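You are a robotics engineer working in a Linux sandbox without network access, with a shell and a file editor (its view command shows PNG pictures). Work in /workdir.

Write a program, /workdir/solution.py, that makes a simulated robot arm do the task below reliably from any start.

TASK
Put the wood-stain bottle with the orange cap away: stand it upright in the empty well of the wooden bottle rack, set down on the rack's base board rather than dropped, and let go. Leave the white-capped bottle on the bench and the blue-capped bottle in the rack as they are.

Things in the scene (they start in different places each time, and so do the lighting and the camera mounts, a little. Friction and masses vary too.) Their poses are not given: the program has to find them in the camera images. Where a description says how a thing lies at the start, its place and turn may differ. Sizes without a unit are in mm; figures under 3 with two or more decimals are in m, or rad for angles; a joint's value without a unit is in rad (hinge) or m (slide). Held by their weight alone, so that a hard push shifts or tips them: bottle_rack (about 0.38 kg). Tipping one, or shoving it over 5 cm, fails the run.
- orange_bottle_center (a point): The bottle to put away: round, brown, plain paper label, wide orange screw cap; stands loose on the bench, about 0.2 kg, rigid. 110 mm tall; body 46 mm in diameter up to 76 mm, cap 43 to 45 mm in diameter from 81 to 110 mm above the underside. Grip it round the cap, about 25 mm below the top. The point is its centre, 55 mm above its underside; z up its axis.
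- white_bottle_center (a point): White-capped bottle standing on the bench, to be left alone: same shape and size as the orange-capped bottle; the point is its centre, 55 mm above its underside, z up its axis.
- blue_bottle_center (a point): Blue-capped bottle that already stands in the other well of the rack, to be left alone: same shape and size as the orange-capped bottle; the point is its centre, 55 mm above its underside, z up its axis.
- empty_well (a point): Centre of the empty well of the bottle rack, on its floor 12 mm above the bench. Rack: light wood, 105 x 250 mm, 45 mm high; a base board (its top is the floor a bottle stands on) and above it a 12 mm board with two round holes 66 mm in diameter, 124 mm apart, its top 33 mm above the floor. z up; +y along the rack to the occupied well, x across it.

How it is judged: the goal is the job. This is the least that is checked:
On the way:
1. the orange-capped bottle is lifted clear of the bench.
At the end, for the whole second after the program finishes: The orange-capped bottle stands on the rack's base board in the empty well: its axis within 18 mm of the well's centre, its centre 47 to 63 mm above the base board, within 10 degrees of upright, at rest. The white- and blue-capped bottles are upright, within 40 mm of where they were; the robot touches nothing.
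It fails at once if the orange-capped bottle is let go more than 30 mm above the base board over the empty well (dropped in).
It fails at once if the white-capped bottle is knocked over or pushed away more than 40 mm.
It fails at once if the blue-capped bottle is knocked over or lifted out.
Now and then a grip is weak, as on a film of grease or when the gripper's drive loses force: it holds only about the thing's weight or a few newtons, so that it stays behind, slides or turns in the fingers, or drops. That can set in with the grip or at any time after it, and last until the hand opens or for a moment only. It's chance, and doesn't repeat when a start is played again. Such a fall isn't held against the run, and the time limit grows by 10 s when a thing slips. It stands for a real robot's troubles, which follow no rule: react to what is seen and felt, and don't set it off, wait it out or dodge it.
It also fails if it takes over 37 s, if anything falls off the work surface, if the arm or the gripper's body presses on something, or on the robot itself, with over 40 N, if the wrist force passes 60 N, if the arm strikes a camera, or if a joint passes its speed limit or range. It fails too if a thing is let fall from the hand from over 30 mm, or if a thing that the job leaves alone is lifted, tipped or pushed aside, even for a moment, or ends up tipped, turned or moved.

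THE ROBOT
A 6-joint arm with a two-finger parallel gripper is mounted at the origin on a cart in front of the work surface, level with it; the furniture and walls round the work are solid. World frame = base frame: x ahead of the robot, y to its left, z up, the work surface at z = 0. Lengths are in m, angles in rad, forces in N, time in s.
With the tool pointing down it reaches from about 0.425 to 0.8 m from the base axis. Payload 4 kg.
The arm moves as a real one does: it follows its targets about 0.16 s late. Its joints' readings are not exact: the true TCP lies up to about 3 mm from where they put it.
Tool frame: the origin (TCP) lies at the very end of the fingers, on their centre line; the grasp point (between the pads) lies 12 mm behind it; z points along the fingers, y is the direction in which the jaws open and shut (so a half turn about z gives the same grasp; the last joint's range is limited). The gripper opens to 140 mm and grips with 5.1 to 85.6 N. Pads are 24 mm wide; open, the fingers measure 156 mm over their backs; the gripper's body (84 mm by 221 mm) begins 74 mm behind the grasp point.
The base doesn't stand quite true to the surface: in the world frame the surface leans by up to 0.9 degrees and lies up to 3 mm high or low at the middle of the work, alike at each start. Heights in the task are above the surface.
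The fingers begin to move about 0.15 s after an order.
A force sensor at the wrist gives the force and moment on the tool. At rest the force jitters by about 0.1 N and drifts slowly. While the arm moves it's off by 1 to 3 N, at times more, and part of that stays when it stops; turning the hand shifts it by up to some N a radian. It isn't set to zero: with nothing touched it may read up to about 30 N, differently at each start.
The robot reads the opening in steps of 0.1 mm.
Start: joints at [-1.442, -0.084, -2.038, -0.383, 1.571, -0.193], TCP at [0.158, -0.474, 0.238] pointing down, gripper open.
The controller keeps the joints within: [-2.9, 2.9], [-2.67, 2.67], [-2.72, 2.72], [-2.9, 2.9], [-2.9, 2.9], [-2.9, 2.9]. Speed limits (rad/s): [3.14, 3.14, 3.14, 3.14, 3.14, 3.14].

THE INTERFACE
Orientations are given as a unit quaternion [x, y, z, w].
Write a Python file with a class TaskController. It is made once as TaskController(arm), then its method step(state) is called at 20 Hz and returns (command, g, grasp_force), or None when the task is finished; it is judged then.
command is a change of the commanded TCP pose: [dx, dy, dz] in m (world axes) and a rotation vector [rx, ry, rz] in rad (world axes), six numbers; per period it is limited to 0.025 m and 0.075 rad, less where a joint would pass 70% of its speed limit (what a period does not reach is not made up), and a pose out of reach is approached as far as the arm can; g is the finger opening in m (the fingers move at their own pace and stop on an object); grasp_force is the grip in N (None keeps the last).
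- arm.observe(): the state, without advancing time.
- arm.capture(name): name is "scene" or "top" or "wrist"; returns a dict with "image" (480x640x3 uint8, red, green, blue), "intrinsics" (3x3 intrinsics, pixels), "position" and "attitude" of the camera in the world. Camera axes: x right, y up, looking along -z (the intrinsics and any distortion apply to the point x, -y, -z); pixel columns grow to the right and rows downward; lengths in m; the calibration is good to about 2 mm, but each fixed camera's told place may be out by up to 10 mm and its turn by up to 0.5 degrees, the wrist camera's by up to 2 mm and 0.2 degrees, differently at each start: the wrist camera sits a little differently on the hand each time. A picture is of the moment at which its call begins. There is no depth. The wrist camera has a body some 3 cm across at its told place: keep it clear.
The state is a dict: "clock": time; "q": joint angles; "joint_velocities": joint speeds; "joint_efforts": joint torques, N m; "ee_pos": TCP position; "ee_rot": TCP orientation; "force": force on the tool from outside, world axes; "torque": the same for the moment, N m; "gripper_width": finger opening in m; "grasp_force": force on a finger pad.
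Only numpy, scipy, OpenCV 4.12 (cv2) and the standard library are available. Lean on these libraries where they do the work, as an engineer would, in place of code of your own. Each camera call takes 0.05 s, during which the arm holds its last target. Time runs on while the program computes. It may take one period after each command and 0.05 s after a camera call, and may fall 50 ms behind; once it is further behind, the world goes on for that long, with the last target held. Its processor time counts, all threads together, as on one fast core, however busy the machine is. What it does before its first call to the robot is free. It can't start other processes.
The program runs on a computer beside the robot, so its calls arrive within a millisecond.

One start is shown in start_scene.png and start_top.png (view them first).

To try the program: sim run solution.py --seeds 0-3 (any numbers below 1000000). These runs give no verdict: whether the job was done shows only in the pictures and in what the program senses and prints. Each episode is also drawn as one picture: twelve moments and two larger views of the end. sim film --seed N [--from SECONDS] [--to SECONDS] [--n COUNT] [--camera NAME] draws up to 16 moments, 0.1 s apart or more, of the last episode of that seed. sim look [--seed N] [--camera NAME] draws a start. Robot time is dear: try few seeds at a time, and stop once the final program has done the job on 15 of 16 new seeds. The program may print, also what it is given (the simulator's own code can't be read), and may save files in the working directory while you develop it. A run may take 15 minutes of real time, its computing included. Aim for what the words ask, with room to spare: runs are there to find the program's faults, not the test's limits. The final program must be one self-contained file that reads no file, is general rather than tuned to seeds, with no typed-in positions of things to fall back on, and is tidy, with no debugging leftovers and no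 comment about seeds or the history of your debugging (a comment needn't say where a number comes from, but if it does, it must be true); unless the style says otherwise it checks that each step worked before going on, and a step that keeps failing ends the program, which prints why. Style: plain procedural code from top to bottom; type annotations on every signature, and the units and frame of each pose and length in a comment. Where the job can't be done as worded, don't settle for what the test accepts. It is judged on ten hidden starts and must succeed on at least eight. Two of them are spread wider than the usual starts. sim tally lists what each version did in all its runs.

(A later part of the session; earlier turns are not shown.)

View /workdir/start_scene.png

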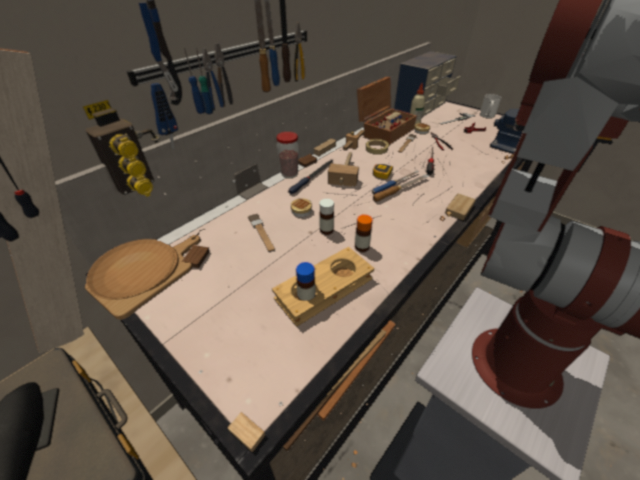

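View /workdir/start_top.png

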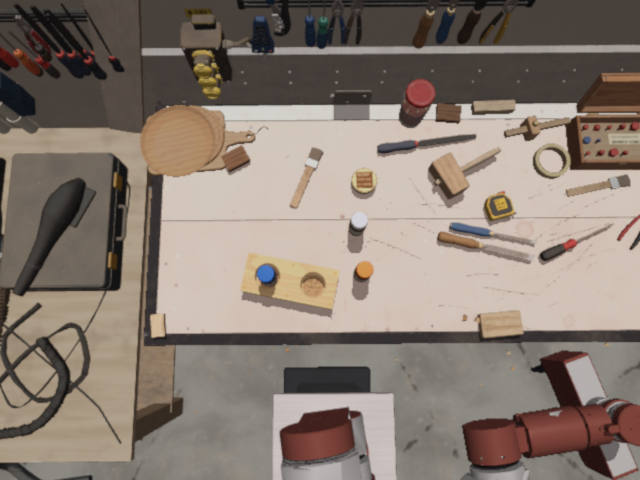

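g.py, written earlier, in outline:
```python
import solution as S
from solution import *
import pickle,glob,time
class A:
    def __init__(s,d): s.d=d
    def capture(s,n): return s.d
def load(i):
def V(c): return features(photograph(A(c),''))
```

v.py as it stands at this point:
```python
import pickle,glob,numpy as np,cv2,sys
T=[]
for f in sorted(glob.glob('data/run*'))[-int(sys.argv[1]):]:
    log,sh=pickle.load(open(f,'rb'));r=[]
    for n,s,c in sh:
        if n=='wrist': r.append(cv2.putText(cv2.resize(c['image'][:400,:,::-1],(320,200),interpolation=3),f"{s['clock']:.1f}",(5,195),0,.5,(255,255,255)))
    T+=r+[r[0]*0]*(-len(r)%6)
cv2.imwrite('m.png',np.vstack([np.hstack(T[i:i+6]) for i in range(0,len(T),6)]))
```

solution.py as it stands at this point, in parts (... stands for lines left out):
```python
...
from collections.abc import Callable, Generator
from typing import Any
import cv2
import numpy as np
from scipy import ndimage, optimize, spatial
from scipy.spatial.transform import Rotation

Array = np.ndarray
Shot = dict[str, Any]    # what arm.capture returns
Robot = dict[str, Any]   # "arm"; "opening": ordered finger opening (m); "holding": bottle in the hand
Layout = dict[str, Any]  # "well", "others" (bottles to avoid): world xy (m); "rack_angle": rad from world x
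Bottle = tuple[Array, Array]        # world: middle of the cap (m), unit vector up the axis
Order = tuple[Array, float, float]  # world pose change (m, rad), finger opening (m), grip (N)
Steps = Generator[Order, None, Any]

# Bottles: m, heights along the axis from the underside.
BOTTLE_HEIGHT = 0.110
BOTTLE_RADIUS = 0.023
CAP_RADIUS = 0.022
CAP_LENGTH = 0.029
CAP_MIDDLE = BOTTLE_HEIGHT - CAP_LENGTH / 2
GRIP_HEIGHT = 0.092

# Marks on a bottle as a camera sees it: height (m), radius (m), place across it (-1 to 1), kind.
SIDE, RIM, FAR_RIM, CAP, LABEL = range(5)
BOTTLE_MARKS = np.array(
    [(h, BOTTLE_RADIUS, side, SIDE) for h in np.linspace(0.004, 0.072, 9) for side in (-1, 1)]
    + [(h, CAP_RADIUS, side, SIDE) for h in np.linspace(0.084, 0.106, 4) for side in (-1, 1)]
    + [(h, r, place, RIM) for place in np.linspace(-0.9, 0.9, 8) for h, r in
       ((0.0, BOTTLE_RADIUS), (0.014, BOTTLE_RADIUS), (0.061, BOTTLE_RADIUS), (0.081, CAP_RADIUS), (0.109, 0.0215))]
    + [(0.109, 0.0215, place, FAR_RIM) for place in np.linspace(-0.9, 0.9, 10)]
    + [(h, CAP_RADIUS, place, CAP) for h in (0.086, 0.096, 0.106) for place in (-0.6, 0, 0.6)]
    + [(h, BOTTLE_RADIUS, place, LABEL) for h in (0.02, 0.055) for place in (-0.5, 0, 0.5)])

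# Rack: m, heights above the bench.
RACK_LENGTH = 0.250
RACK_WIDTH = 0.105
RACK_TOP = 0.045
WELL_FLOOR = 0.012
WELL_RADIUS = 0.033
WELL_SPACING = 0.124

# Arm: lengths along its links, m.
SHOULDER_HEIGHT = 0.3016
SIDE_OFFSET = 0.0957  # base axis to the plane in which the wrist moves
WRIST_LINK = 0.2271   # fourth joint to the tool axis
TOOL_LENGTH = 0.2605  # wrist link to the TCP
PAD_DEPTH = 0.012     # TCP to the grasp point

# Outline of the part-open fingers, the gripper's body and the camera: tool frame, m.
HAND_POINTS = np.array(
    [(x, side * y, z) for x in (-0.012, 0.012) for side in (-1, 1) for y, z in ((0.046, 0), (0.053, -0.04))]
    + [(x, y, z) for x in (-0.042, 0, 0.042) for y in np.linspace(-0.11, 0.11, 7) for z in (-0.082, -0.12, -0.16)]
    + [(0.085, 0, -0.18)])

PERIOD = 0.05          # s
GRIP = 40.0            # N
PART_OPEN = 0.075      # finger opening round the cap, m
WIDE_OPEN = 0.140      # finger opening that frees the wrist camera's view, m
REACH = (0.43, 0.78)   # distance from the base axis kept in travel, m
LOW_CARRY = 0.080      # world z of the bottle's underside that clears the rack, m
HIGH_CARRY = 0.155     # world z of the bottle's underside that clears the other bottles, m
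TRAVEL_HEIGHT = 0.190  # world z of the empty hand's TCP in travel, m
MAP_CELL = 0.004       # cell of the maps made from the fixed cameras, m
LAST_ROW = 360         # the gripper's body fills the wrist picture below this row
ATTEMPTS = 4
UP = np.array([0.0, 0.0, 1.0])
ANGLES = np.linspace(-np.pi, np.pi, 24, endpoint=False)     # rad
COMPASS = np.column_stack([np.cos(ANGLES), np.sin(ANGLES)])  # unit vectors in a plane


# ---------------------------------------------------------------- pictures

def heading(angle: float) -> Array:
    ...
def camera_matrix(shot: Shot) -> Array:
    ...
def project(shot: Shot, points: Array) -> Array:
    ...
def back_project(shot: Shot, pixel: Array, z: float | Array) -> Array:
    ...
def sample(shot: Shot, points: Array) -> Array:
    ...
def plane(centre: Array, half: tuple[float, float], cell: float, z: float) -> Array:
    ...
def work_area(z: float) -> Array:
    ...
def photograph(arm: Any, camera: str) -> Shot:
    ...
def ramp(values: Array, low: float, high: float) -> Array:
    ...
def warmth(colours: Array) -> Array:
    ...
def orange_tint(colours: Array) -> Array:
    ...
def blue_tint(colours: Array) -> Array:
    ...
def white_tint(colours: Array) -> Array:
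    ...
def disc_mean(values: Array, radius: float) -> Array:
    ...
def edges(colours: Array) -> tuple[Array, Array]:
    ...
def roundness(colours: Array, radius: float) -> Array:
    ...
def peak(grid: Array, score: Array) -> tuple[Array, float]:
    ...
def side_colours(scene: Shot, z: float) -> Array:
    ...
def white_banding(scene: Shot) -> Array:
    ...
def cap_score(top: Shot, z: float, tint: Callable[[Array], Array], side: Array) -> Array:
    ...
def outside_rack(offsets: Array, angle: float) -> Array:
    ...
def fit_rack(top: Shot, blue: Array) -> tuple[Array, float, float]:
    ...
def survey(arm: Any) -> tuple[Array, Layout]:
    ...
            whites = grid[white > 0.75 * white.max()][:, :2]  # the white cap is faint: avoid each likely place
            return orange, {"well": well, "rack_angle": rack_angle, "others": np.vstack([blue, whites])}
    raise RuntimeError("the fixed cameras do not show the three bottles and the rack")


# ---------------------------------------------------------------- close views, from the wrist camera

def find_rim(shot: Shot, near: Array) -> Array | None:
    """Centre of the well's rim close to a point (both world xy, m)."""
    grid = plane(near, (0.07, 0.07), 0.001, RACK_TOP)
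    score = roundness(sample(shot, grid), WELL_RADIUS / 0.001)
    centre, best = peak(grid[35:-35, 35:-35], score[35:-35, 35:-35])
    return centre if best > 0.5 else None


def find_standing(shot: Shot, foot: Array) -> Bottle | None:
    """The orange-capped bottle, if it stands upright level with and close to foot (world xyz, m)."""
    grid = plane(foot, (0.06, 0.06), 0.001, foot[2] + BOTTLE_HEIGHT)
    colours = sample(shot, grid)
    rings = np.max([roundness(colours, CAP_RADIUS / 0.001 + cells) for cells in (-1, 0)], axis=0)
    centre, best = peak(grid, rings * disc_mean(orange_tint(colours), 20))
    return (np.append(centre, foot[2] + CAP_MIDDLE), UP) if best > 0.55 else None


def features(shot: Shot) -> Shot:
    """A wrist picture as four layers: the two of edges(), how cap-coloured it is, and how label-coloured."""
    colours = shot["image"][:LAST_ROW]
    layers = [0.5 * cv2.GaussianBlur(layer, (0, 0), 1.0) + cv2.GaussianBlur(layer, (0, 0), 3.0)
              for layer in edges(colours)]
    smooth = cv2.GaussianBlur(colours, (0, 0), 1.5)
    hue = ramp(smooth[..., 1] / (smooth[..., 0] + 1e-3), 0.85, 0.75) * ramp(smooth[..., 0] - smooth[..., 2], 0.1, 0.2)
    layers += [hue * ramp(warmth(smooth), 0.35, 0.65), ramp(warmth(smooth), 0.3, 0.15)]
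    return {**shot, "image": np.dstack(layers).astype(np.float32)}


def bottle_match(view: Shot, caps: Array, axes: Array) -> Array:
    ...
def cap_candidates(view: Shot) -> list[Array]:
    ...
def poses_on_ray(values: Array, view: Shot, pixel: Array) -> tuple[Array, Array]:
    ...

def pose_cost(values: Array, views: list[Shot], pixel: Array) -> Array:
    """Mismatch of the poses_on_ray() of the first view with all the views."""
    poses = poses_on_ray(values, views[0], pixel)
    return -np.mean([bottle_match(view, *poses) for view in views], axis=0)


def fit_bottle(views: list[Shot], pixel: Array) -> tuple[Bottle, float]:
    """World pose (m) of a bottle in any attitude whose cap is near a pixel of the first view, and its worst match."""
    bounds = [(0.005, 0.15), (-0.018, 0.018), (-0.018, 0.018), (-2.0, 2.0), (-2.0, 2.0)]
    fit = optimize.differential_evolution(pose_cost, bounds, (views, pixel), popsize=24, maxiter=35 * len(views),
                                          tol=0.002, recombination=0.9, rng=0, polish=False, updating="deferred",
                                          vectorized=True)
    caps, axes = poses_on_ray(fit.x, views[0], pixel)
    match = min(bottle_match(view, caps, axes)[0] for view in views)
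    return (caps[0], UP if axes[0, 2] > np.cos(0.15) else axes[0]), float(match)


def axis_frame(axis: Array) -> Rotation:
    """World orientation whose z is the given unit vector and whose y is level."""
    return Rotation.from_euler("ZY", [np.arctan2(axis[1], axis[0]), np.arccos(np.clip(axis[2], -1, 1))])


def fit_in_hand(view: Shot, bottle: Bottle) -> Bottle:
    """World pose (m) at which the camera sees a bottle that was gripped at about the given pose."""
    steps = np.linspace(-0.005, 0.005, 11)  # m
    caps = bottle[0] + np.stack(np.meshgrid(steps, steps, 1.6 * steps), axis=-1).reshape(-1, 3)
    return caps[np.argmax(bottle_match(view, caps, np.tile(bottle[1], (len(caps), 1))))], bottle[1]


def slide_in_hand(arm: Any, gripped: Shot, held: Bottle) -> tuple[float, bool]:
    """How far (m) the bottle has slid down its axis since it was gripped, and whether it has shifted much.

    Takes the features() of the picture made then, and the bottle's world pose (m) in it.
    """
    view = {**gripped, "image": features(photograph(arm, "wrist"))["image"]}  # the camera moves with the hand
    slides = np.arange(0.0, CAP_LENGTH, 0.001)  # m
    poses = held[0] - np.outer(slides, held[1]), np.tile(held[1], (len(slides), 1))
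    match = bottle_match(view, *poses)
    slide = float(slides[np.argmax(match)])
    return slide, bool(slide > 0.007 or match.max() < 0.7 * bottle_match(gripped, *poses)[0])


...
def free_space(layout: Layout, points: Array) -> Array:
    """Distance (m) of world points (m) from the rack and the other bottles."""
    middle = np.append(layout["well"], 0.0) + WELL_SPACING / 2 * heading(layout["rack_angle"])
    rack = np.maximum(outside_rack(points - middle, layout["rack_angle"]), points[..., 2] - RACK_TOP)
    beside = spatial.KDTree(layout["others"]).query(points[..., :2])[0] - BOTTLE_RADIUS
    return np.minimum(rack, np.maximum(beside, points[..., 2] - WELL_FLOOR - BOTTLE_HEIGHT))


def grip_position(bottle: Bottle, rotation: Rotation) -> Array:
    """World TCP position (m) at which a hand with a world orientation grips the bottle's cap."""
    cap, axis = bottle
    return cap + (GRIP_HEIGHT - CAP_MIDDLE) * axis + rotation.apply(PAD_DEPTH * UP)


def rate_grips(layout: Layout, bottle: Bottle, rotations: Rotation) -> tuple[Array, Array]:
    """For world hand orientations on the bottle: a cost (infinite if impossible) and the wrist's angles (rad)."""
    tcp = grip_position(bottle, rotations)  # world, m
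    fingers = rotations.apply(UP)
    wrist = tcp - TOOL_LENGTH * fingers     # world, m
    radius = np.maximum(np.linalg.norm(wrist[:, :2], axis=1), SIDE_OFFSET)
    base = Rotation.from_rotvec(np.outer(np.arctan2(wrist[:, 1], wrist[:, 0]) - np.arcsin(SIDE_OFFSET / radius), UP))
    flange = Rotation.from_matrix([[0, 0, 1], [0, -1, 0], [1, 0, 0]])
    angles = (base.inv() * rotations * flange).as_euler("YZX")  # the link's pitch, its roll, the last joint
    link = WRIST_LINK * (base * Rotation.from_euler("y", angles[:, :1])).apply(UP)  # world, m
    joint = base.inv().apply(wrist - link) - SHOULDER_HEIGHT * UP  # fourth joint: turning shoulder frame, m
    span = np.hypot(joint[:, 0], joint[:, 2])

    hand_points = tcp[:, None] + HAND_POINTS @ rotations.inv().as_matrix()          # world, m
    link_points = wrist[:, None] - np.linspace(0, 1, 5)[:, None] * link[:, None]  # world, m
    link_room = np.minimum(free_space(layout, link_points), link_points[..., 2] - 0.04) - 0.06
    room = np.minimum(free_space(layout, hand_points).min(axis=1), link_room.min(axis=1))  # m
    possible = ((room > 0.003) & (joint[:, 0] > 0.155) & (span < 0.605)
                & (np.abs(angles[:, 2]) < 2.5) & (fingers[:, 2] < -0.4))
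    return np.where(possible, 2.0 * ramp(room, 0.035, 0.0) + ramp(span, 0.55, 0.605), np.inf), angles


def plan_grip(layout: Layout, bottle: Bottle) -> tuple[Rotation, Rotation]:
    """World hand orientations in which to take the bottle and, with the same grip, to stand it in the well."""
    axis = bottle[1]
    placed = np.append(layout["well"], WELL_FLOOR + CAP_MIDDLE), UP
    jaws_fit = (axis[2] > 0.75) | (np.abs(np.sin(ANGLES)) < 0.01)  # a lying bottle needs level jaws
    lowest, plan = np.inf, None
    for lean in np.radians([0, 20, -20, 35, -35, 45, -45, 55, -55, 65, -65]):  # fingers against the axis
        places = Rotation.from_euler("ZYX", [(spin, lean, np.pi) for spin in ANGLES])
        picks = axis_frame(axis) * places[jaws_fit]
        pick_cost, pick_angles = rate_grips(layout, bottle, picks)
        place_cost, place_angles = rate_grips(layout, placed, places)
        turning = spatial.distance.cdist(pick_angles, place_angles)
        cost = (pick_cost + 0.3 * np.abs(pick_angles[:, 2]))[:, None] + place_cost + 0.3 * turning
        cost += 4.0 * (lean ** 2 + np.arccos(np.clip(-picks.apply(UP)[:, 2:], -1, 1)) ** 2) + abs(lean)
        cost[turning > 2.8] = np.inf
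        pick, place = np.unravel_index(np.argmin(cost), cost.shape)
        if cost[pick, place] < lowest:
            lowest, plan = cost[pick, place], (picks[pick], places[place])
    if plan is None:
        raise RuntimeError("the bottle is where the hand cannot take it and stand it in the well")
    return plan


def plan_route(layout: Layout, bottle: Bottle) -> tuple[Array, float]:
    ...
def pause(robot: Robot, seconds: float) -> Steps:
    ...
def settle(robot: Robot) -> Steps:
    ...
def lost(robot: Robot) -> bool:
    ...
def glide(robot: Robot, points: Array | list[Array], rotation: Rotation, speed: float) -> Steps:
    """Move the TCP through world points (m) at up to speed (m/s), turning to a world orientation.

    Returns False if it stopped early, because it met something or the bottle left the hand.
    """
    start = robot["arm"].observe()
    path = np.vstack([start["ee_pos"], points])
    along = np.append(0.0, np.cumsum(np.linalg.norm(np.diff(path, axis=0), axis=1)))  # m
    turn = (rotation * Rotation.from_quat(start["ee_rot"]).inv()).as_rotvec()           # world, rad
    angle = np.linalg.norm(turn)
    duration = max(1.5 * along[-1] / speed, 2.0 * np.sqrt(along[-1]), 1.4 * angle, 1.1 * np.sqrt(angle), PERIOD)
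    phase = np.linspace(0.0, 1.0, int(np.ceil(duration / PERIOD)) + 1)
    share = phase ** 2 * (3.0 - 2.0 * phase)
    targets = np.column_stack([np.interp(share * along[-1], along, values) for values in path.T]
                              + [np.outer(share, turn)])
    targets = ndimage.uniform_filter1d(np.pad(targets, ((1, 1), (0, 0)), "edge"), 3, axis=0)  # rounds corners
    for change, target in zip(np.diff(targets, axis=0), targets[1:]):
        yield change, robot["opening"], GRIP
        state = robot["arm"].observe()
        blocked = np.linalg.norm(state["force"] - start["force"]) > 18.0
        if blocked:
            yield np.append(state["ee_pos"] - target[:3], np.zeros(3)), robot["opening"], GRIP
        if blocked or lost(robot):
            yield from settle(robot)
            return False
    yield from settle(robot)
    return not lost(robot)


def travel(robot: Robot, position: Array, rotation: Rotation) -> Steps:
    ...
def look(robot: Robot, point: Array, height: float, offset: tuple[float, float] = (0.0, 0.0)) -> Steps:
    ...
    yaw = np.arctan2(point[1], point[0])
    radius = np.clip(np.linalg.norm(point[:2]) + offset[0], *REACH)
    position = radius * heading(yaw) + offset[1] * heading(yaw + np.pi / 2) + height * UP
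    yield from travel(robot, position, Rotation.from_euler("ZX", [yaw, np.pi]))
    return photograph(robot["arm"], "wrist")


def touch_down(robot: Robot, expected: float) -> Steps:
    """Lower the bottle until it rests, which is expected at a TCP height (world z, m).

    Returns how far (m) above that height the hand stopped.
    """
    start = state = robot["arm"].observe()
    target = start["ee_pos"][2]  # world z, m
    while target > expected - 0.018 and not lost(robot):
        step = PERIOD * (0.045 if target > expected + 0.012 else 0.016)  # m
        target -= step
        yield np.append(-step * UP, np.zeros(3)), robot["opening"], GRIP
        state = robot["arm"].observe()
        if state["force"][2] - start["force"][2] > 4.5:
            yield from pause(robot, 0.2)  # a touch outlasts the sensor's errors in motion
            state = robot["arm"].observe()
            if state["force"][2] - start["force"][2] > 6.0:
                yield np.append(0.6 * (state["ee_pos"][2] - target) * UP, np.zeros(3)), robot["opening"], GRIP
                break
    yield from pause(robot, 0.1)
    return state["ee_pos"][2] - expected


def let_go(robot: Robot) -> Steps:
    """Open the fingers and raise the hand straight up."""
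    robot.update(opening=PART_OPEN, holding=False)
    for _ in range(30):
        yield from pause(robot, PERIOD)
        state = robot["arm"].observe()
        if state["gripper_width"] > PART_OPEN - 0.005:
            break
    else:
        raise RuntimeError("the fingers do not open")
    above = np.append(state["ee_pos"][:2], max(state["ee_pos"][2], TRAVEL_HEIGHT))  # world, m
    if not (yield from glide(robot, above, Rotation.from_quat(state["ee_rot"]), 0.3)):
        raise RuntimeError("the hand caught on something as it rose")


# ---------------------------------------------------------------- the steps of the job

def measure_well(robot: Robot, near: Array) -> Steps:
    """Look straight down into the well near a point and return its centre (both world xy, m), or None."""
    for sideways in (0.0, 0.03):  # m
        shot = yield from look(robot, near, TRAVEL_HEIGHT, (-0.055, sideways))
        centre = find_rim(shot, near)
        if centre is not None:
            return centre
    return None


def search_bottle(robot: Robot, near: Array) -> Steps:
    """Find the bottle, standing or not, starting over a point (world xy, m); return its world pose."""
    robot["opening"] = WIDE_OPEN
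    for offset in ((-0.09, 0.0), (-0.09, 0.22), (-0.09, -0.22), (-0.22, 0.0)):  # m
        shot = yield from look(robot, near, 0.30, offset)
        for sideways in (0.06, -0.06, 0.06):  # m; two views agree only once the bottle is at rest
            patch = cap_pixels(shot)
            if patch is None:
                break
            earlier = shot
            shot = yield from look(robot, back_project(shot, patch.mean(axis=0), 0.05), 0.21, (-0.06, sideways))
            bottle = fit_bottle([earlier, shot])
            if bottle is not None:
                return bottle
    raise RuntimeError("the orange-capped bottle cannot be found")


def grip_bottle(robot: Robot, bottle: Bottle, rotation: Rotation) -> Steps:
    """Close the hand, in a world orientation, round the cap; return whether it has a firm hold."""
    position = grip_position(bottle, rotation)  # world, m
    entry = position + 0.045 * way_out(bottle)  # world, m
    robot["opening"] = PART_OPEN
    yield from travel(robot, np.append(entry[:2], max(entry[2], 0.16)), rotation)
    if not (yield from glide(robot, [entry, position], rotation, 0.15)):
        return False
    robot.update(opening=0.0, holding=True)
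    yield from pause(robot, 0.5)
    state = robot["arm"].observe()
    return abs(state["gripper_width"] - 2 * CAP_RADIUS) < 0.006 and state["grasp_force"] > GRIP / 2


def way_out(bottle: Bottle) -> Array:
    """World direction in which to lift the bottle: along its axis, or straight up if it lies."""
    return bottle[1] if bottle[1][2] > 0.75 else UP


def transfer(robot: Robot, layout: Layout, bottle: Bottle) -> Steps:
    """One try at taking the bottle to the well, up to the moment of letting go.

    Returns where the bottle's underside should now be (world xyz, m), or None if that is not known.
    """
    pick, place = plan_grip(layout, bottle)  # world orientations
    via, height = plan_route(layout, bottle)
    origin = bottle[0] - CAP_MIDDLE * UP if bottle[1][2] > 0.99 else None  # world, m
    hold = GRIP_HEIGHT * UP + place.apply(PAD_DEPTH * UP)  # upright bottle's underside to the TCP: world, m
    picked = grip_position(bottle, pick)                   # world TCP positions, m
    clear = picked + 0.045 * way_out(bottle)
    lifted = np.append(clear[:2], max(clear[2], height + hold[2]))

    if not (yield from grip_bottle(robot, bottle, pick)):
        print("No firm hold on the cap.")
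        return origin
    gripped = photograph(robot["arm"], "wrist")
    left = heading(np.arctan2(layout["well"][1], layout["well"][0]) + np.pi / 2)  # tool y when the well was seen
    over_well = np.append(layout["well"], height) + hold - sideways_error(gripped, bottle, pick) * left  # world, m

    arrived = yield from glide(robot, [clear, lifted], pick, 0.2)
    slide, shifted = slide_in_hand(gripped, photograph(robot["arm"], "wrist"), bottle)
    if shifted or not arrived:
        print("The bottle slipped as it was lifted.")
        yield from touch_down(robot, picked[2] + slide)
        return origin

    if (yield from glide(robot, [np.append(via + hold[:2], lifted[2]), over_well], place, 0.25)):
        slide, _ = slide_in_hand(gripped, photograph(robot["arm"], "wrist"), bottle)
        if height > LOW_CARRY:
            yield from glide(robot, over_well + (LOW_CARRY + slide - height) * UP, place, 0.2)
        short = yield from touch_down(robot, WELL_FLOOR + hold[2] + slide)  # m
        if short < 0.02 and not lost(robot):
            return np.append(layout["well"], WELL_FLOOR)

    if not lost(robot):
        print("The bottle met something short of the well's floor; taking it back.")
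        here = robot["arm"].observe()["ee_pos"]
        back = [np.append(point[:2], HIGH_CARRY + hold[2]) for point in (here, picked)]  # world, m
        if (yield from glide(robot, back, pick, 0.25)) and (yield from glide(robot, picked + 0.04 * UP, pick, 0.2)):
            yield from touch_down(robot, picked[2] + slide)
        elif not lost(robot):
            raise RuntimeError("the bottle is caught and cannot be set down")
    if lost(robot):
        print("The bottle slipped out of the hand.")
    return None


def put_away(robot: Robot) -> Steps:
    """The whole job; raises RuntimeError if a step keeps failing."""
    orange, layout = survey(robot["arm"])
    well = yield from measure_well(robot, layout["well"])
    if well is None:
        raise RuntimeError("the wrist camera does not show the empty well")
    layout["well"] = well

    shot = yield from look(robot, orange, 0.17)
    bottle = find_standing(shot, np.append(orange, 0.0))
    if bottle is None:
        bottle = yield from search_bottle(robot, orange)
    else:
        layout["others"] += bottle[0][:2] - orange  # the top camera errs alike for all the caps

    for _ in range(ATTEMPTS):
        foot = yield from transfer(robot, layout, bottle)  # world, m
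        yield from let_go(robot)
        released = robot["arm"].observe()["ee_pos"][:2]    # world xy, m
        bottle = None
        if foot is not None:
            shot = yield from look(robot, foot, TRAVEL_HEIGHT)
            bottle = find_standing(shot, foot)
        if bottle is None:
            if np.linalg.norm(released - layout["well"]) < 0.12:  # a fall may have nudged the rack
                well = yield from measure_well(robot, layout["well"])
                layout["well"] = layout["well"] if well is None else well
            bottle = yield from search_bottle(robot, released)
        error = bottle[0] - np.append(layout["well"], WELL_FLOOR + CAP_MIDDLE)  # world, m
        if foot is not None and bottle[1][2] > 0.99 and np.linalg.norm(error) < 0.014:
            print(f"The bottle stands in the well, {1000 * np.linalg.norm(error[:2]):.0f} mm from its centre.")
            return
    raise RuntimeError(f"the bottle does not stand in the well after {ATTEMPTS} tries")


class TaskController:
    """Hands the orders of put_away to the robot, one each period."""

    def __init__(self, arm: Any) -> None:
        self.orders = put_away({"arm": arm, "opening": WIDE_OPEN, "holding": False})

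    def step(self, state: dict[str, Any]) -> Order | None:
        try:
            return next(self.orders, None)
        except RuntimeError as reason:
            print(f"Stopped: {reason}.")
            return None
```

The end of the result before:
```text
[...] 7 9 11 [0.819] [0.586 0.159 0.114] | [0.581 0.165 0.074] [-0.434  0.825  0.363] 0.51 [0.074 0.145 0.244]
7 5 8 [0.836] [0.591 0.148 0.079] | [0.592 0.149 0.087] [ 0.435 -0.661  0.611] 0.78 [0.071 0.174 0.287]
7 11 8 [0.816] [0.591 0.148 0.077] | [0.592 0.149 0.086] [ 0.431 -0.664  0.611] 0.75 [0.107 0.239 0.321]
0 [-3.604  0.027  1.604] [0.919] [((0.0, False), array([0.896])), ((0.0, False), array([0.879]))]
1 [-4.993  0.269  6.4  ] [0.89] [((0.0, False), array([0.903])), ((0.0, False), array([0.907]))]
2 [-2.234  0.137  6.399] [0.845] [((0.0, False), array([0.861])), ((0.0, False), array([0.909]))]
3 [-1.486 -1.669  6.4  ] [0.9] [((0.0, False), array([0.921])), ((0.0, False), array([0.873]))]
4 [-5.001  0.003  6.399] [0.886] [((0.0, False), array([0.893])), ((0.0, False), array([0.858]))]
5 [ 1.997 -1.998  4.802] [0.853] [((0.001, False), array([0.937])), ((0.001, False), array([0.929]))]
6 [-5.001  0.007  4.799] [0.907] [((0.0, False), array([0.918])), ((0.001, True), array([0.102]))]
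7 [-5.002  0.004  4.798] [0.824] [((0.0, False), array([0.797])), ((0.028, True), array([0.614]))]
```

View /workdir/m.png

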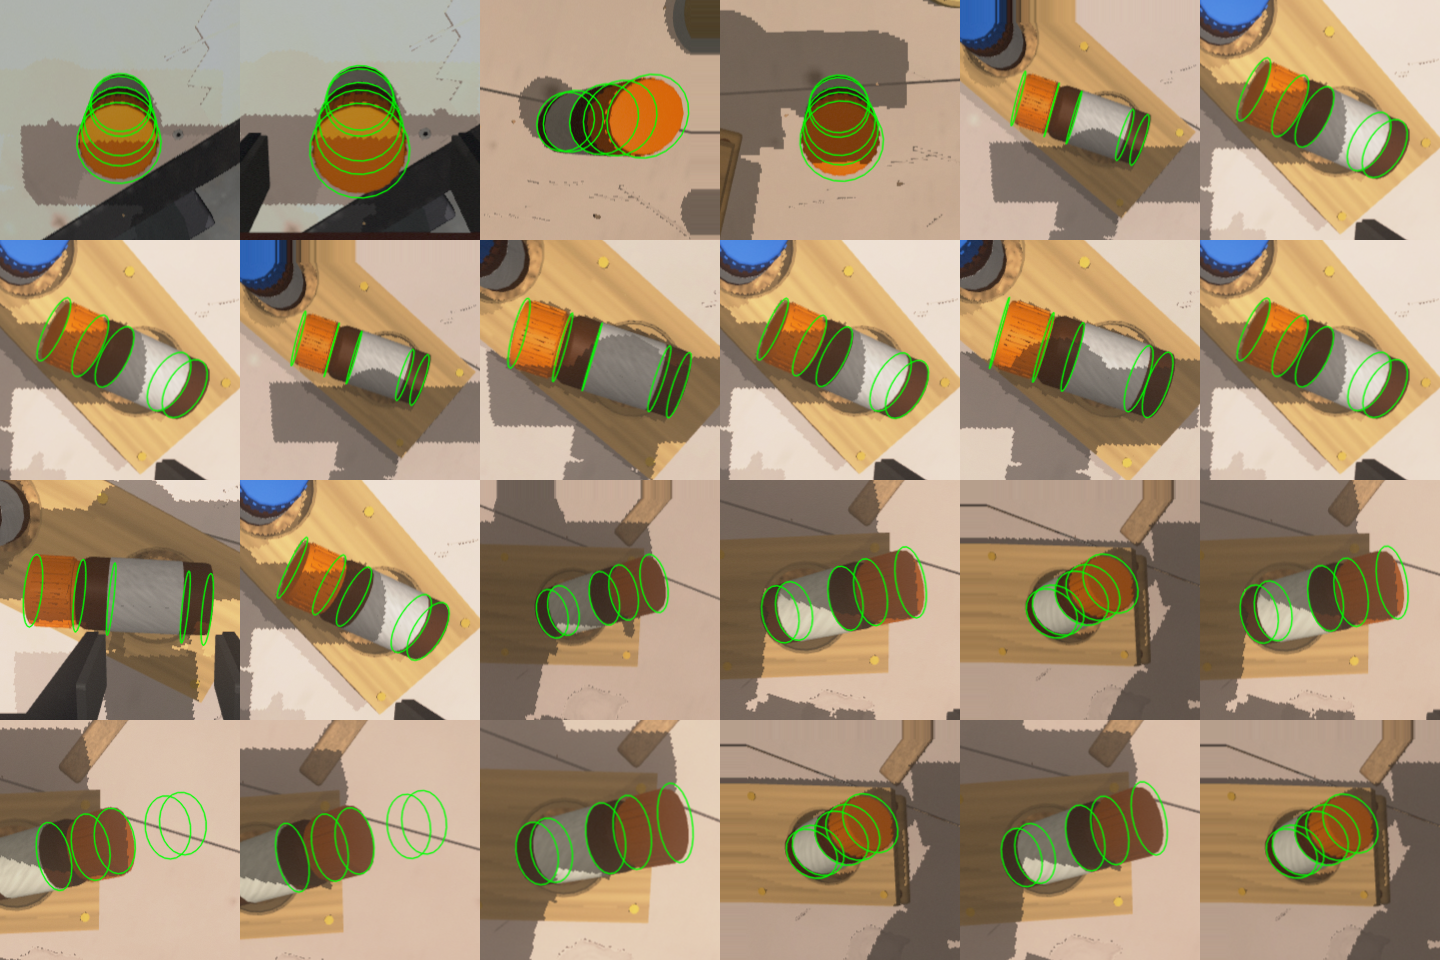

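```bash
cd /workdir; cat > h.py <<'E'
from g import *
M0=S.BOTTLE_MARKS.copy();D=[]
for r,i,j in((6,7,8),(6,6,8),(7,5,8),(7,8,9),(3,0,1)):
    W,_=load(r);v=[V(W[i]),V(W[j])];c=cap_candidates(v[0])[0];D.append((v,fit_bottle(v,c)[0]))
def f(x):
    M=M0.copy()
    for k,h in enumerate((.014,.061,.081,.109)): M[(M0[:,0]==h)&np.isin(M0[:,3],(1,2)),0]+=x[k]*1e-3
    M[M0[:,1]==.022,1]+=x[4]*1e-3;M[M0[:,1]==.0215,1]+=x[5]*1e-3
    S.BOTTLE_MARKS=M;t=0
    for (vs,b),y in zip(D,x[6:].reshape(-1,5)):
        a=(axis_frame(b[1])*Rotation.from_rotvec([y[3]*.01,y[4]*.01,0])).apply(UP)
        t+=sum(bottle_match(v,(b[0]+y[:3]*1e-3)[None],a[None])[0] for v in vs)
    return -t/10
o=optimize.minimize(f,np.zeros(31),method='L-BFGS-B',options=dict(eps=.1,maxiter=60));print(f(np.zeros(31)),o.fun,o.x[:6],o.x[6:].reshape(-1,5))
E
python3 h.py
```

```text
-0.8700301924868306 -0.9003855809609138 [ 2.751  0.802  0.387  0.111 -0.473 -1.167] [[ 0.032 -0.608  0.62  -0.057  0.304]
 [ 0.132 -0.477  0.927  0.19   0.03 ]
 [-0.241  0.196  0.565 -0.015  0.254]
 [-0.152  0.252  0.471 -0.291 -0.038]
 [ 0.129  0.202  0.233 -0.402  1.72 ]]
```

```bash
cd /workdir; python3 - <<'E'
s=open('solution.py').read()
def rep(a,b):
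    global s
    assert s.count(a)==1,(a,s.count(a));s=s.replace(a,b)
def block(a,b,t):
    global s
    i=s.index(a);j=s.index(b,i);s=s[:i]+t+s[j:]
rep("CAP_RADIUS = 0.022\n","CAP_RADIUS = 0.0215\nLID_RADIUS = 0.0205  # the cap's flat top\n")
rep("GRIP_HEIGHT = 0.092\n","")
rep("((0.0, BOTTLE_RADIUS), (0.014, BOTTLE_RADIUS), (0.061, BOTTLE_RADIUS), (0.081, CAP_RADIUS), (0.109, 0.0215))]","((0.0, BOTTLE_RADIUS), (0.016, BOTTLE_RADIUS), (0.062, BOTTLE_RADIUS), (0.081, CAP_RADIUS), (0.11, LID_RADIUS))]")
rep("(0.109, 0.0215, place","(BOTTLE_HEIGHT, LID_RADIUS, place")
rep("PAD_DEPTH = 0.012     # TCP to the grasp point\n","""
# Grips: the point held (m up the bottle's axis), and how far the TCP reaches past it (m, tool z).
CAP_GRIP = (0.092, 0.012)
BODY_GRIP = (0.064, 0.007)  # for a lying bottle: near its centre of mass, the fingertips off the bench
""")
rep("Order = tuple","Grip = tuple[float, float]          # see CAP_GRIP\nOrder = tuple")
s=s.replace("GRIP = 40.0            # N","SQUEEZE = 40.0         # N").replace('"], GRIP\n','"], SQUEEZE\n').replace("> GRIP / 2","> SQUEEZE / 2")
rep("((0.046, 0), (0.053, -0.04))","((0.046, -0.006), (0.053, -0.04))")
rep("    rings = np.max([roundness(colours, CAP_RADIUS / 0.001 + cells) for cells in (-1, 0)], axis=0)\n","    rings = np.max([roundness(colours, radius / 0.001) for radius in (LID_RADIUS, CAP_RADIUS)], axis=0)\n")
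block("def find_rim","def find_standing",'''def find_rim(shot: Shot, near: Array) -> tuple[Array, float]:
    """Centre of the well's rim close to a point (both world xy, m), and how much of the rim shows, 0 to 1."""
    grid = plane(near, (0.07, 0.07), 0.001, RACK_TOP)
    score = roundness(sample(shot, grid), WELL_RADIUS / 0.001)
    return peak(grid[35:-35, 35:-35], score[35:-35, 35:-35])


''')
i=s.index("def find_standing");j=s.index("def features");fs=s[i:j];s=s[:i]+s[j:]
fs=fs.replace("    return (np.append(centre, foot[2] + CAP_MIDDLE), UP) if best > 0.55 else None\n","""    bottle, match = refine(features(shot), (np.append(centre, foot[2] + CAP_MIDDLE), UP))
    return bottle if best > 0.45 and match > 0.65 else None
""")
block("def fit_bottle","def axis_frame",'''def fit_bottle(views: list[Shot], pixel: Array, guess: Array | None = None) -> tuple[Array, float]:
    """Values for poses_on_ray() of a bottle whose cap is near a pixel of the first view, and their worst match."""
    bounds = [(0.005, 0.15), (-0.018, 0.018), (-0.018, 0.018), (-2.0, 2.0), (-2.0, 2.0)]
    fit = optimize.differential_evolution(pose_cost, bounds, (views, pixel), popsize=24, maxiter=35 * len(views),
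                                          tol=0.002, recombination=0.9, rng=0, polish=False, updating="deferred",
                                          x0=guess, vectorized=True)
    poses = poses_on_ray(fit.x, views[0], pixel)
    return fit.x, float(min(bottle_match(view, *poses)[0] for view in views))


''')
i=s.index("def axis_frame");j=s.index("def fit_in_hand");af=s[i:j];s=s[:i]+s[j:]
block("def fit_in_hand","def slide_in_hand",'''def refine(view: Shot, bottle: Bottle) -> tuple[Bottle, float]:
    """Shift a nearly right world pose (m) of the bottle to suit a picture's features(); also gives the match."""
    cap, axis = bottle
    lattice = np.stack(np.meshgrid(*[np.arange(-3, 4)] * 3), axis=-1).reshape(-1, 3) * [1.0, 1.0, 1.5]
    for spacing in (0.0017, 0.0005):  # m
        caps = cap + spacing * lattice
        match = bottle_match(view, caps, np.tile(axis, (len(caps), 1)))
        cap = caps[np.argmax(match)]
    return (cap, axis), float(match.max())


'''+fs)
block("def grip_position","    fingers = rotations",af+'''def way_out(bottle: Bottle) -> Array:
    """World offset (m) that frees the bottle: along its axis, or straight up if it lies."""
    return 0.05 * (bottle[1] if bottle[1][2] > LYING else UP)


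def grip_position(bottle: Bottle, grip: Grip, rotation: Rotation) -> Array:
    """World TCP position (m) at which a hand with a world orientation has a grip on the bottle."""
    cap, axis = bottle
    return cap + (grip[0] - CAP_MIDDLE) * axis + rotation.apply(grip[1] * UP)


def rate_grips(layout: Layout, bottle: Bottle, grip: Grip, rotations: Rotation) -> tuple[Array, Array]:
    """For world hand orientations on the bottle: a cost (infinite if impossible) and the wrist's angles (rad)."""
    tcp = grip_position(bottle, grip, rotations)  # world, m
''')
rep("wrist = tcp - TOOL_LENGTH * fingers     # world, m","wrist = tcp - TOOL_LENGTH * fingers  # world, m")
rep("ATTEMPTS = 4\n","LYING = 0.35           # world z of the bottle's unit axis below which it counts as lying\nATTEMPTS = 4\n")
rep("& (np.abs(angles[:, 2]) < 2.5) & (fingers[:, 2] < -0.4))","& (np.abs(angles[:, 1]) < 1.15) & (np.abs(angles[:, 2]) < 2.5) & (fingers[:, 2] < -0.2))")
block("def plan_grip","    axis = bottle[1]",'''def plan_grip(layout: Layout, bottle: Bottle, grip: Grip) -> tuple[Rotation, Rotation]:
    """World hand orientations in which to take the bottle and, with the same grip, to stand it in the well."""
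''')
rep("65, -65]):  # fingers against the axis","65, -65, 75, -75]):  # fingers against axis")
rep("rate_grips(layout, bottle, picks)","rate_grips(layout, bottle, grip, picks)");rep("rate_grips(layout, placed, places)","rate_grips(layout, placed, grip, places)")
rep('- start["force"]) > 18.0','- start["force"]) > 14.0 + 4.0 * angle  # N')
block("def touch_down","def let_go",'''def touch_down(robot: Robot, expected: float, slide: float) -> Steps:
    """Lower the bottle until it rests.

    That is expected at a TCP height (world z, m), or higher by as much as the bottle has slid (m).
    """
    start = robot["arm"].observe()
    target = start["ee_pos"][2]  # world z, m
    while target > expected - 0.022 and not lost(robot):
        step = PERIOD * (0.045 if target > expected + slide + 0.006 else 0.016)  # m
        target -= step
        yield np.append(-step * UP, np.zeros(3)), robot["opening"], SQUEEZE
        state = robot["arm"].observe()
        if state["force"][2] - start["force"][2] > 4.5:
            overshoot = max(state["ee_pos"][2] - 0.0025 - target, 0.0)  # m
            target += overshoot
            yield np.append(overshoot * UP, np.zeros(3)), robot["opening"], SQUEEZE
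            yield from pause(robot, 0.25)  # a touch outlasts the sensor's errors in motion
            if robot["arm"].observe()["force"][2] - start["force"][2] > 4.5:
                return
    yield from settle(robot)


''')
block("def measure_well","class TaskController",'''def measure_well(robot: Robot, near: Array) -> Steps:
    """Look straight down into the well near a point and return its centre (both world xy, m)."""
    for sideways in (0.0, 0.04, -0.04):  # m
        shot = yield from look(robot, near, TRAVEL_HEIGHT, (-CAMERA_LEAD, sideways))
        centre, score = find_rim(shot, near)
        if score > 0.5:
            return centre
    raise RuntimeError("the wrist camera does not show the empty well")


def search_bottle(robot: Robot, near: Array) -> Steps:
    """Find the bottle, standing or not, starting over a point (world xy, m); return its world pose."""
    robot["opening"] = WIDE_OPEN
    for offset in ((-0.09, 0.0), (-0.09, 0.2), (-0.09, -0.2), (-0.22, 0.0), (0.03, 0.0)):  # m
        first = features((yield from look(robot, near, 0.29, offset)))
        for pixel in cap_candidates(first):
            guess, match = fit_bottle([first], pixel)
            if match < 0.55:
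                continue
            spot = poses_on_ray(guess, first, pixel)[0][0]  # world, m
            sideways = np.copysign(0.09, np.cross(first["position"], spot)[2])  # m, away from the first view
            second = features((yield from look(robot, spot, 0.22, (-CAMERA_LEAD, sideways))))
            values, match = fit_bottle([first, second], pixel, guess)
            if match > 0.64:  # the two views agree only once the bottle is at rest
                caps, axes = poses_on_ray(values, first, pixel)
                return caps[0], UP if axes[0, 2] > np.cos(0.15) else axes[0]
    raise RuntimeError("the orange-capped bottle cannot be found")


def grip_bottle(robot: Robot, entry: Array, position: Array, rotation: Rotation) -> Steps:
    """Go by way of entry to a TCP pose (world, m) and close the hand; return whether it has a firm hold."""
    robot["opening"] = PART_OPEN
    height = 0.16 + 0.08 * np.linalg.norm(rotation.apply(UP)[:2])  # world z, m; a leaning hand needs more room
    yield from travel(robot, np.append(entry[:2], max(entry[2] + 0.02, height)), rotation)
    if not (yield from glide(robot, [entry, position], rotation, 0.15)):
        return False
    robot.update(opening=0.0, holding=True)
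    yield from pause(robot, 0.5)
    state = robot["arm"].observe()
    return 0.038 < state["gripper_width"] < 0.050 and state["grasp_force"] > SQUEEZE / 2


def take_back(robot: Robot, position: Array, rotation: Rotation) -> Steps:
    """Carry the bottle over everything to the world TCP pose (m) at which it was gripped, and set it down."""
    state = robot["arm"].observe()
    height = HIGH_CARRY + CAP_MIDDLE  # world z of the TCP, m
    moves = [(np.append(state["ee_pos"][:2], height), Rotation.from_quat(state["ee_rot"])),
             (np.append(position[:2], height), rotation), (position + 0.04 * UP, rotation)]
    for point, orientation in moves:
        if not lost(robot) and not (yield from glide(robot, point, orientation, 0.25)) and not lost(robot):
            raise RuntimeError("the bottle is caught and cannot be set down")
    yield from touch_down(robot, position[2], 0.0)


def transfer(robot: Robot, layout: Layout, bottle: Bottle) -> Steps:
    """One try at taking the bottle to the well, up to the moment of letting go.

    Returns where the bottle should now stand (its underside: world xyz, m), or None if that is not known.
    """
    arm = robot["arm"]
    grip = CAP_GRIP if bottle[1][2] > LYING else BODY_GRIP
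    pick, place = plan_grip(layout, bottle, grip)  # world orientations
    via, height = plan_route(layout, bottle)       # world xy and z, m
    picked = grip_position(bottle, grip, pick)     # world TCP position, m
    clear = picked + way_out(bottle)               # world TCP position, m
    origin = bottle[0] - CAP_MIDDLE * UP if bottle[1][2] > 0.99 else None  # world, m

    if not (yield from grip_bottle(robot, clear, picked, pick)):
        print("No firm hold on the bottle.")
        return origin

    # The fingers centre the bottle, so any offset seen along tool y is the camera's error, shared by the well.
    tcp = arm.observe()["ee_pos"]  # world, m
    gripped = features(photograph(arm, "wrist"))
    held, match = refine(gripped, bottle)
    cap, axis = held if match > 0.6 else bottle
    underside = pick.inv().apply(cap - CAP_MIDDLE * axis - tcp)  # tool frame, m
    hold = -place.apply(underside * [1, 0, 1])  # upright bottle's underside to the TCP: world, m
    right = heading(np.arctan2(layout["well"][1], layout["well"][0]) - np.pi / 2)  # tool y when the well was seen
    over_well = np.append(layout["well"], height) + hold - np.clip(underside[1], -0.003, 0.003) * right  # world, m
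    lifted = np.append(clear[:2], max(clear[2], over_well[2]))  # world TCP position, m

    arrived = yield from glide(robot, [clear, lifted], pick, 0.2)
    slide, shifted = slide_in_hand(arm, gripped, held)
    if shifted or not arrived:
        print("The bottle slipped as it was lifted.")
        yield from touch_down(robot, picked[2], slide)
        return origin

    arrived = yield from glide(robot, [np.append(via + hold[:2], lifted[2]), over_well], place, 0.25)
    if arrived and height > LOW_CARRY:
        arrived = yield from glide(robot, over_well + (LOW_CARRY - height) * UP, place, 0.2)
    if arrived:
        floor = WELL_FLOOR + hold[2]  # world z of the TCP with the bottle on the base board, m
        yield from touch_down(robot, floor, slide_in_hand(arm, gripped, held)[0])
        short = arm.observe()["ee_pos"][2] - floor  # m
        if not lost(robot) and (short < 0.015 or short - slide_in_hand(arm, gripped, held)[0] < 0.015):
            return np.append(layout["well"], WELL_FLOOR + np.clip(short, -0.008, 0.0))

    if lost(robot):
        print("The bottle slipped out of the hand.")
        return None
    print("The bottle met something short of the well's floor; taking it back.")
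    yield from take_back(robot, picked, pick)
    return None if lost(robot) else origin


def put_away(robot: Robot) -> Steps:
    """The whole job; raises RuntimeError if a step keeps failing."""
    orange, layout = survey(robot["arm"])
    layout["well"] = yield from measure_well(robot, layout["well"])

    shot = yield from look(robot, orange, 0.17)
    bottle = find_standing(shot, np.append(orange, 0.0))
    if bottle is None:
        bottle = yield from search_bottle(robot, orange)
    else:
        layout["others"] += bottle[0][:2] - orange  # the top camera errs alike for all the caps

    for _ in range(ATTEMPTS):
        foot = yield from transfer(robot, layout, bottle)  # world, m
        yield from let_go(robot)
        released = robot["arm"].observe()["ee_pos"][:2]    # world xy, m
        bottle = None
        if foot is not None:
            shot = yield from look(robot, foot, max(TRAVEL_HEIGHT, foot[2] + 0.17))
            bottle = find_standing(shot, foot)
        if bottle is None:
            if np.linalg.norm(released - layout["well"]) < 0.15:  # a fall may have nudged the rack
                shot = yield from look(robot, layout["well"], 0.21, (-CAMERA_LEAD, 0.0))
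                centre, score = find_rim(shot, layout["well"])
                layout["well"] = centre if score > 0.7 else layout["well"]
            bottle = yield from search_bottle(robot, released)
        error = bottle[0] - np.append(layout["well"], WELL_FLOOR + CAP_MIDDLE)  # world, m
        if foot is not None and bottle[1][2] > 0.99 and np.linalg.norm(error[:2]) < 0.014 and error[2] < 0.015:
            print(f"The bottle stands in the well, {1000 * np.linalg.norm(error[:2]):.0f} mm from its centre.")
            return
    raise RuntimeError(f"the bottle does not stand in the well after {ATTEMPTS} tries")


''')
rep("TOOL_LENGTH = 0.2605  # wrist link to the TCP\n","TOOL_LENGTH = 0.2605  # wrist link to the TCP\nCAMERA_LEAD = 0.06    # about how far the wrist camera sits from the TCP along tool x\n")
open('solution.py','w').write(s)
s=open('inject.py').read()
s=s[:s.index('_fb=')]+'''
def _spy(n,fmt):
    f=globals()[n]
    def g(*a):
        r=f(*a);print('  ',n,fmt(r));return r
    globals()[n]=g
_spy('fit_bottle',lambda r:(r[0].round(3),round(r[1],2)));_spy('plan_grip',lambda r:[x.as_euler('ZYX',True).round() for x in r]);_spy('slide_in_hand',str);_spy('find_rim',lambda r:(r[0],round(r[1],2)));_spy('refine',lambda r:(r[0][0],round(r[1],2)))
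'''
open('inject.py','w').write(s)
E
(cat solution.py; echo "DELAY=2.35;LEN=.2;GAP=.047"; cat inject.py logwrap.py) > t.py; sim run t.py --seeds 13-15; python3 v.py 3
```

View /workdir/m.png

```text
seed 13: stopped at 37.00 s: out of time (37.0 s, 0.83 s of it while the program computed)
  peaks (forces smoothed over 0.04 s; joint_speed as a share of its limit): {'wrist_N': 28.43, 'joint_speed': 0.35}
  printed:
       find_rim (array([0.5762, 0.2997]), 0.83)
       refine (array([0.6631, 0.1123, 0.0886]), 0.98)
       plan_grip [array([  0.,   0., 180.]), array([ 15.,   0., 180.])]
       refine (array([0.6631, 0.1118, 0.0871]), 0.9)
       slide_in_hand (0.0, False)
       slide_in_hand (0.015, True)
    The bottle slipped out of the hand.
       find_rim (array([0.5772, 0.2987]), 0.63)
       fit_bottle (array([ 0.071, -0.001,  0.002, -0.041,  1.076]), 0.92)
       fit_bottle (array([ 0.079, -0.002,  0.002, -0.049,  1.063]), 0.9)
       plan_grip [array([ 93.,  16., 180.]), array([ 75., -45., 180.])]
    No firm hold on the bottle.
       find_rim (array([0.5772, 0.2987]), 0.63)
       fit_bottle (array([ 0.074, -0.001,  0.001, -0.052,  1.065]), 0.92)
       fit_bottle (array([ 0.077, -0.   ,  0.002, -0.048,  1.059]), 0.89)
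       plan_grip [array([ 93.,  16., 180.]), array([ 75., -45., 180.])]
    No firm hold on the bottle.
       find_rim (array([0.5772, 0.2987]), 0.63)
       fit_bottle (array([ 0.073, -0.001,  0.001, -0.044,  1.084]), 0.92)
       fit_bottle (array([ 0.078, -0.001,  0.002, -0.042,  1.063]), 0.89)
       plan_grip [array([ 92.,  16., 180.]), array([ 75., -45., 180.])]
    No firm hold on the bottle.
    data/run_1799217240707909995.pkl
seed 14: ran (23.12 s, 0.27 s of it while the program computed)
  peaks (forces smoothed over 0.04 s; joint_speed as a share of its limit): {'wrist_N': 13.82, 'joint_speed': 0.35}
  printed:
       find_rim (array([0.5613, 0.1971]), 0.77)
       refine (array([0.5186, 0.0628, 0.0871]), 0.87)
       plan_grip [array([  0.,   0., 180.]), array([ 15.,   0., 180.])]
       refine (array([0.5203, 0.0633, 0.094 ]), 0.83)
       slide_in_hand (0.011, True)
    The bottle slipped as it was lifted.
       refine (array([0.5231, 0.0653, 0.0899]), 0.89)
       plan_grip [array([  0.,   0., 180.]), array([ 15.,   0., 180.])]
       refine (array([0.5236, 0.0658, 0.0896]), 0.82)
       slide_in_hand (0.0, False)
       slide_in_hand (0.0, False)
       refine (array([0.5631, 0.1971, 0.0971]), 0.95)
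    The bottle stands in the well, 2 mm from its centre.
    data/run_1799217240709564265.pkl
seed 15: ran (35.2 s, 0.55 s of it while the program computed)
  peaks (forces smoothed over 0.04 s; joint_speed as a share of its limit): {'wrist_N': 12.4, 'joint_speed': 0.35}
  printed:
       find_rim (array([0.5806, 0.2597]), 0.88)
       refine (array([ 0.6251, -0.008 ,  0.0886]), 0.89)
       plan_grip [array([-15.,   0., 180.]), array([ 15.,   0., 180.])]
       refine (array([ 0.6273, -0.0063,  0.0934]), 0.83)
       slide_in_hand (0.004, False)
    The bottle slipped out of the hand.
       find_rim (array([0.5806, 0.2597]), 0.85)
       fit_bottle (array([ 0.013,  0.002,  0.006, -0.64 , -1.461]), 0.89)
       fit_bottle (array([ 0.018,  0.003,  0.005, -0.644, -1.451]), 0.82)
       plan_grip [array([ 66., -36., 180.]), array([-60.,  55., 180.])]
       refine (array([0.5329, 0.067 , 0.0086]), 0.52)
       slide_in_hand (0.0, False)
       slide_in_hand (0.0, False)
       refine (array([0.5799, 0.2637, 0.0963]), 0.87)
    The bottle stands in the well, 4 mm from its centre.
    data/run_1799217240707949740.pkl
seed 13 drawn, picture: /workdir/pics/film_14_13.png
seed 14 drawn, picture: /workdir/pics/film_14_14.png
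seed 15 drawn, picture: /workdir/pics/film_14_15.png
3 run
```

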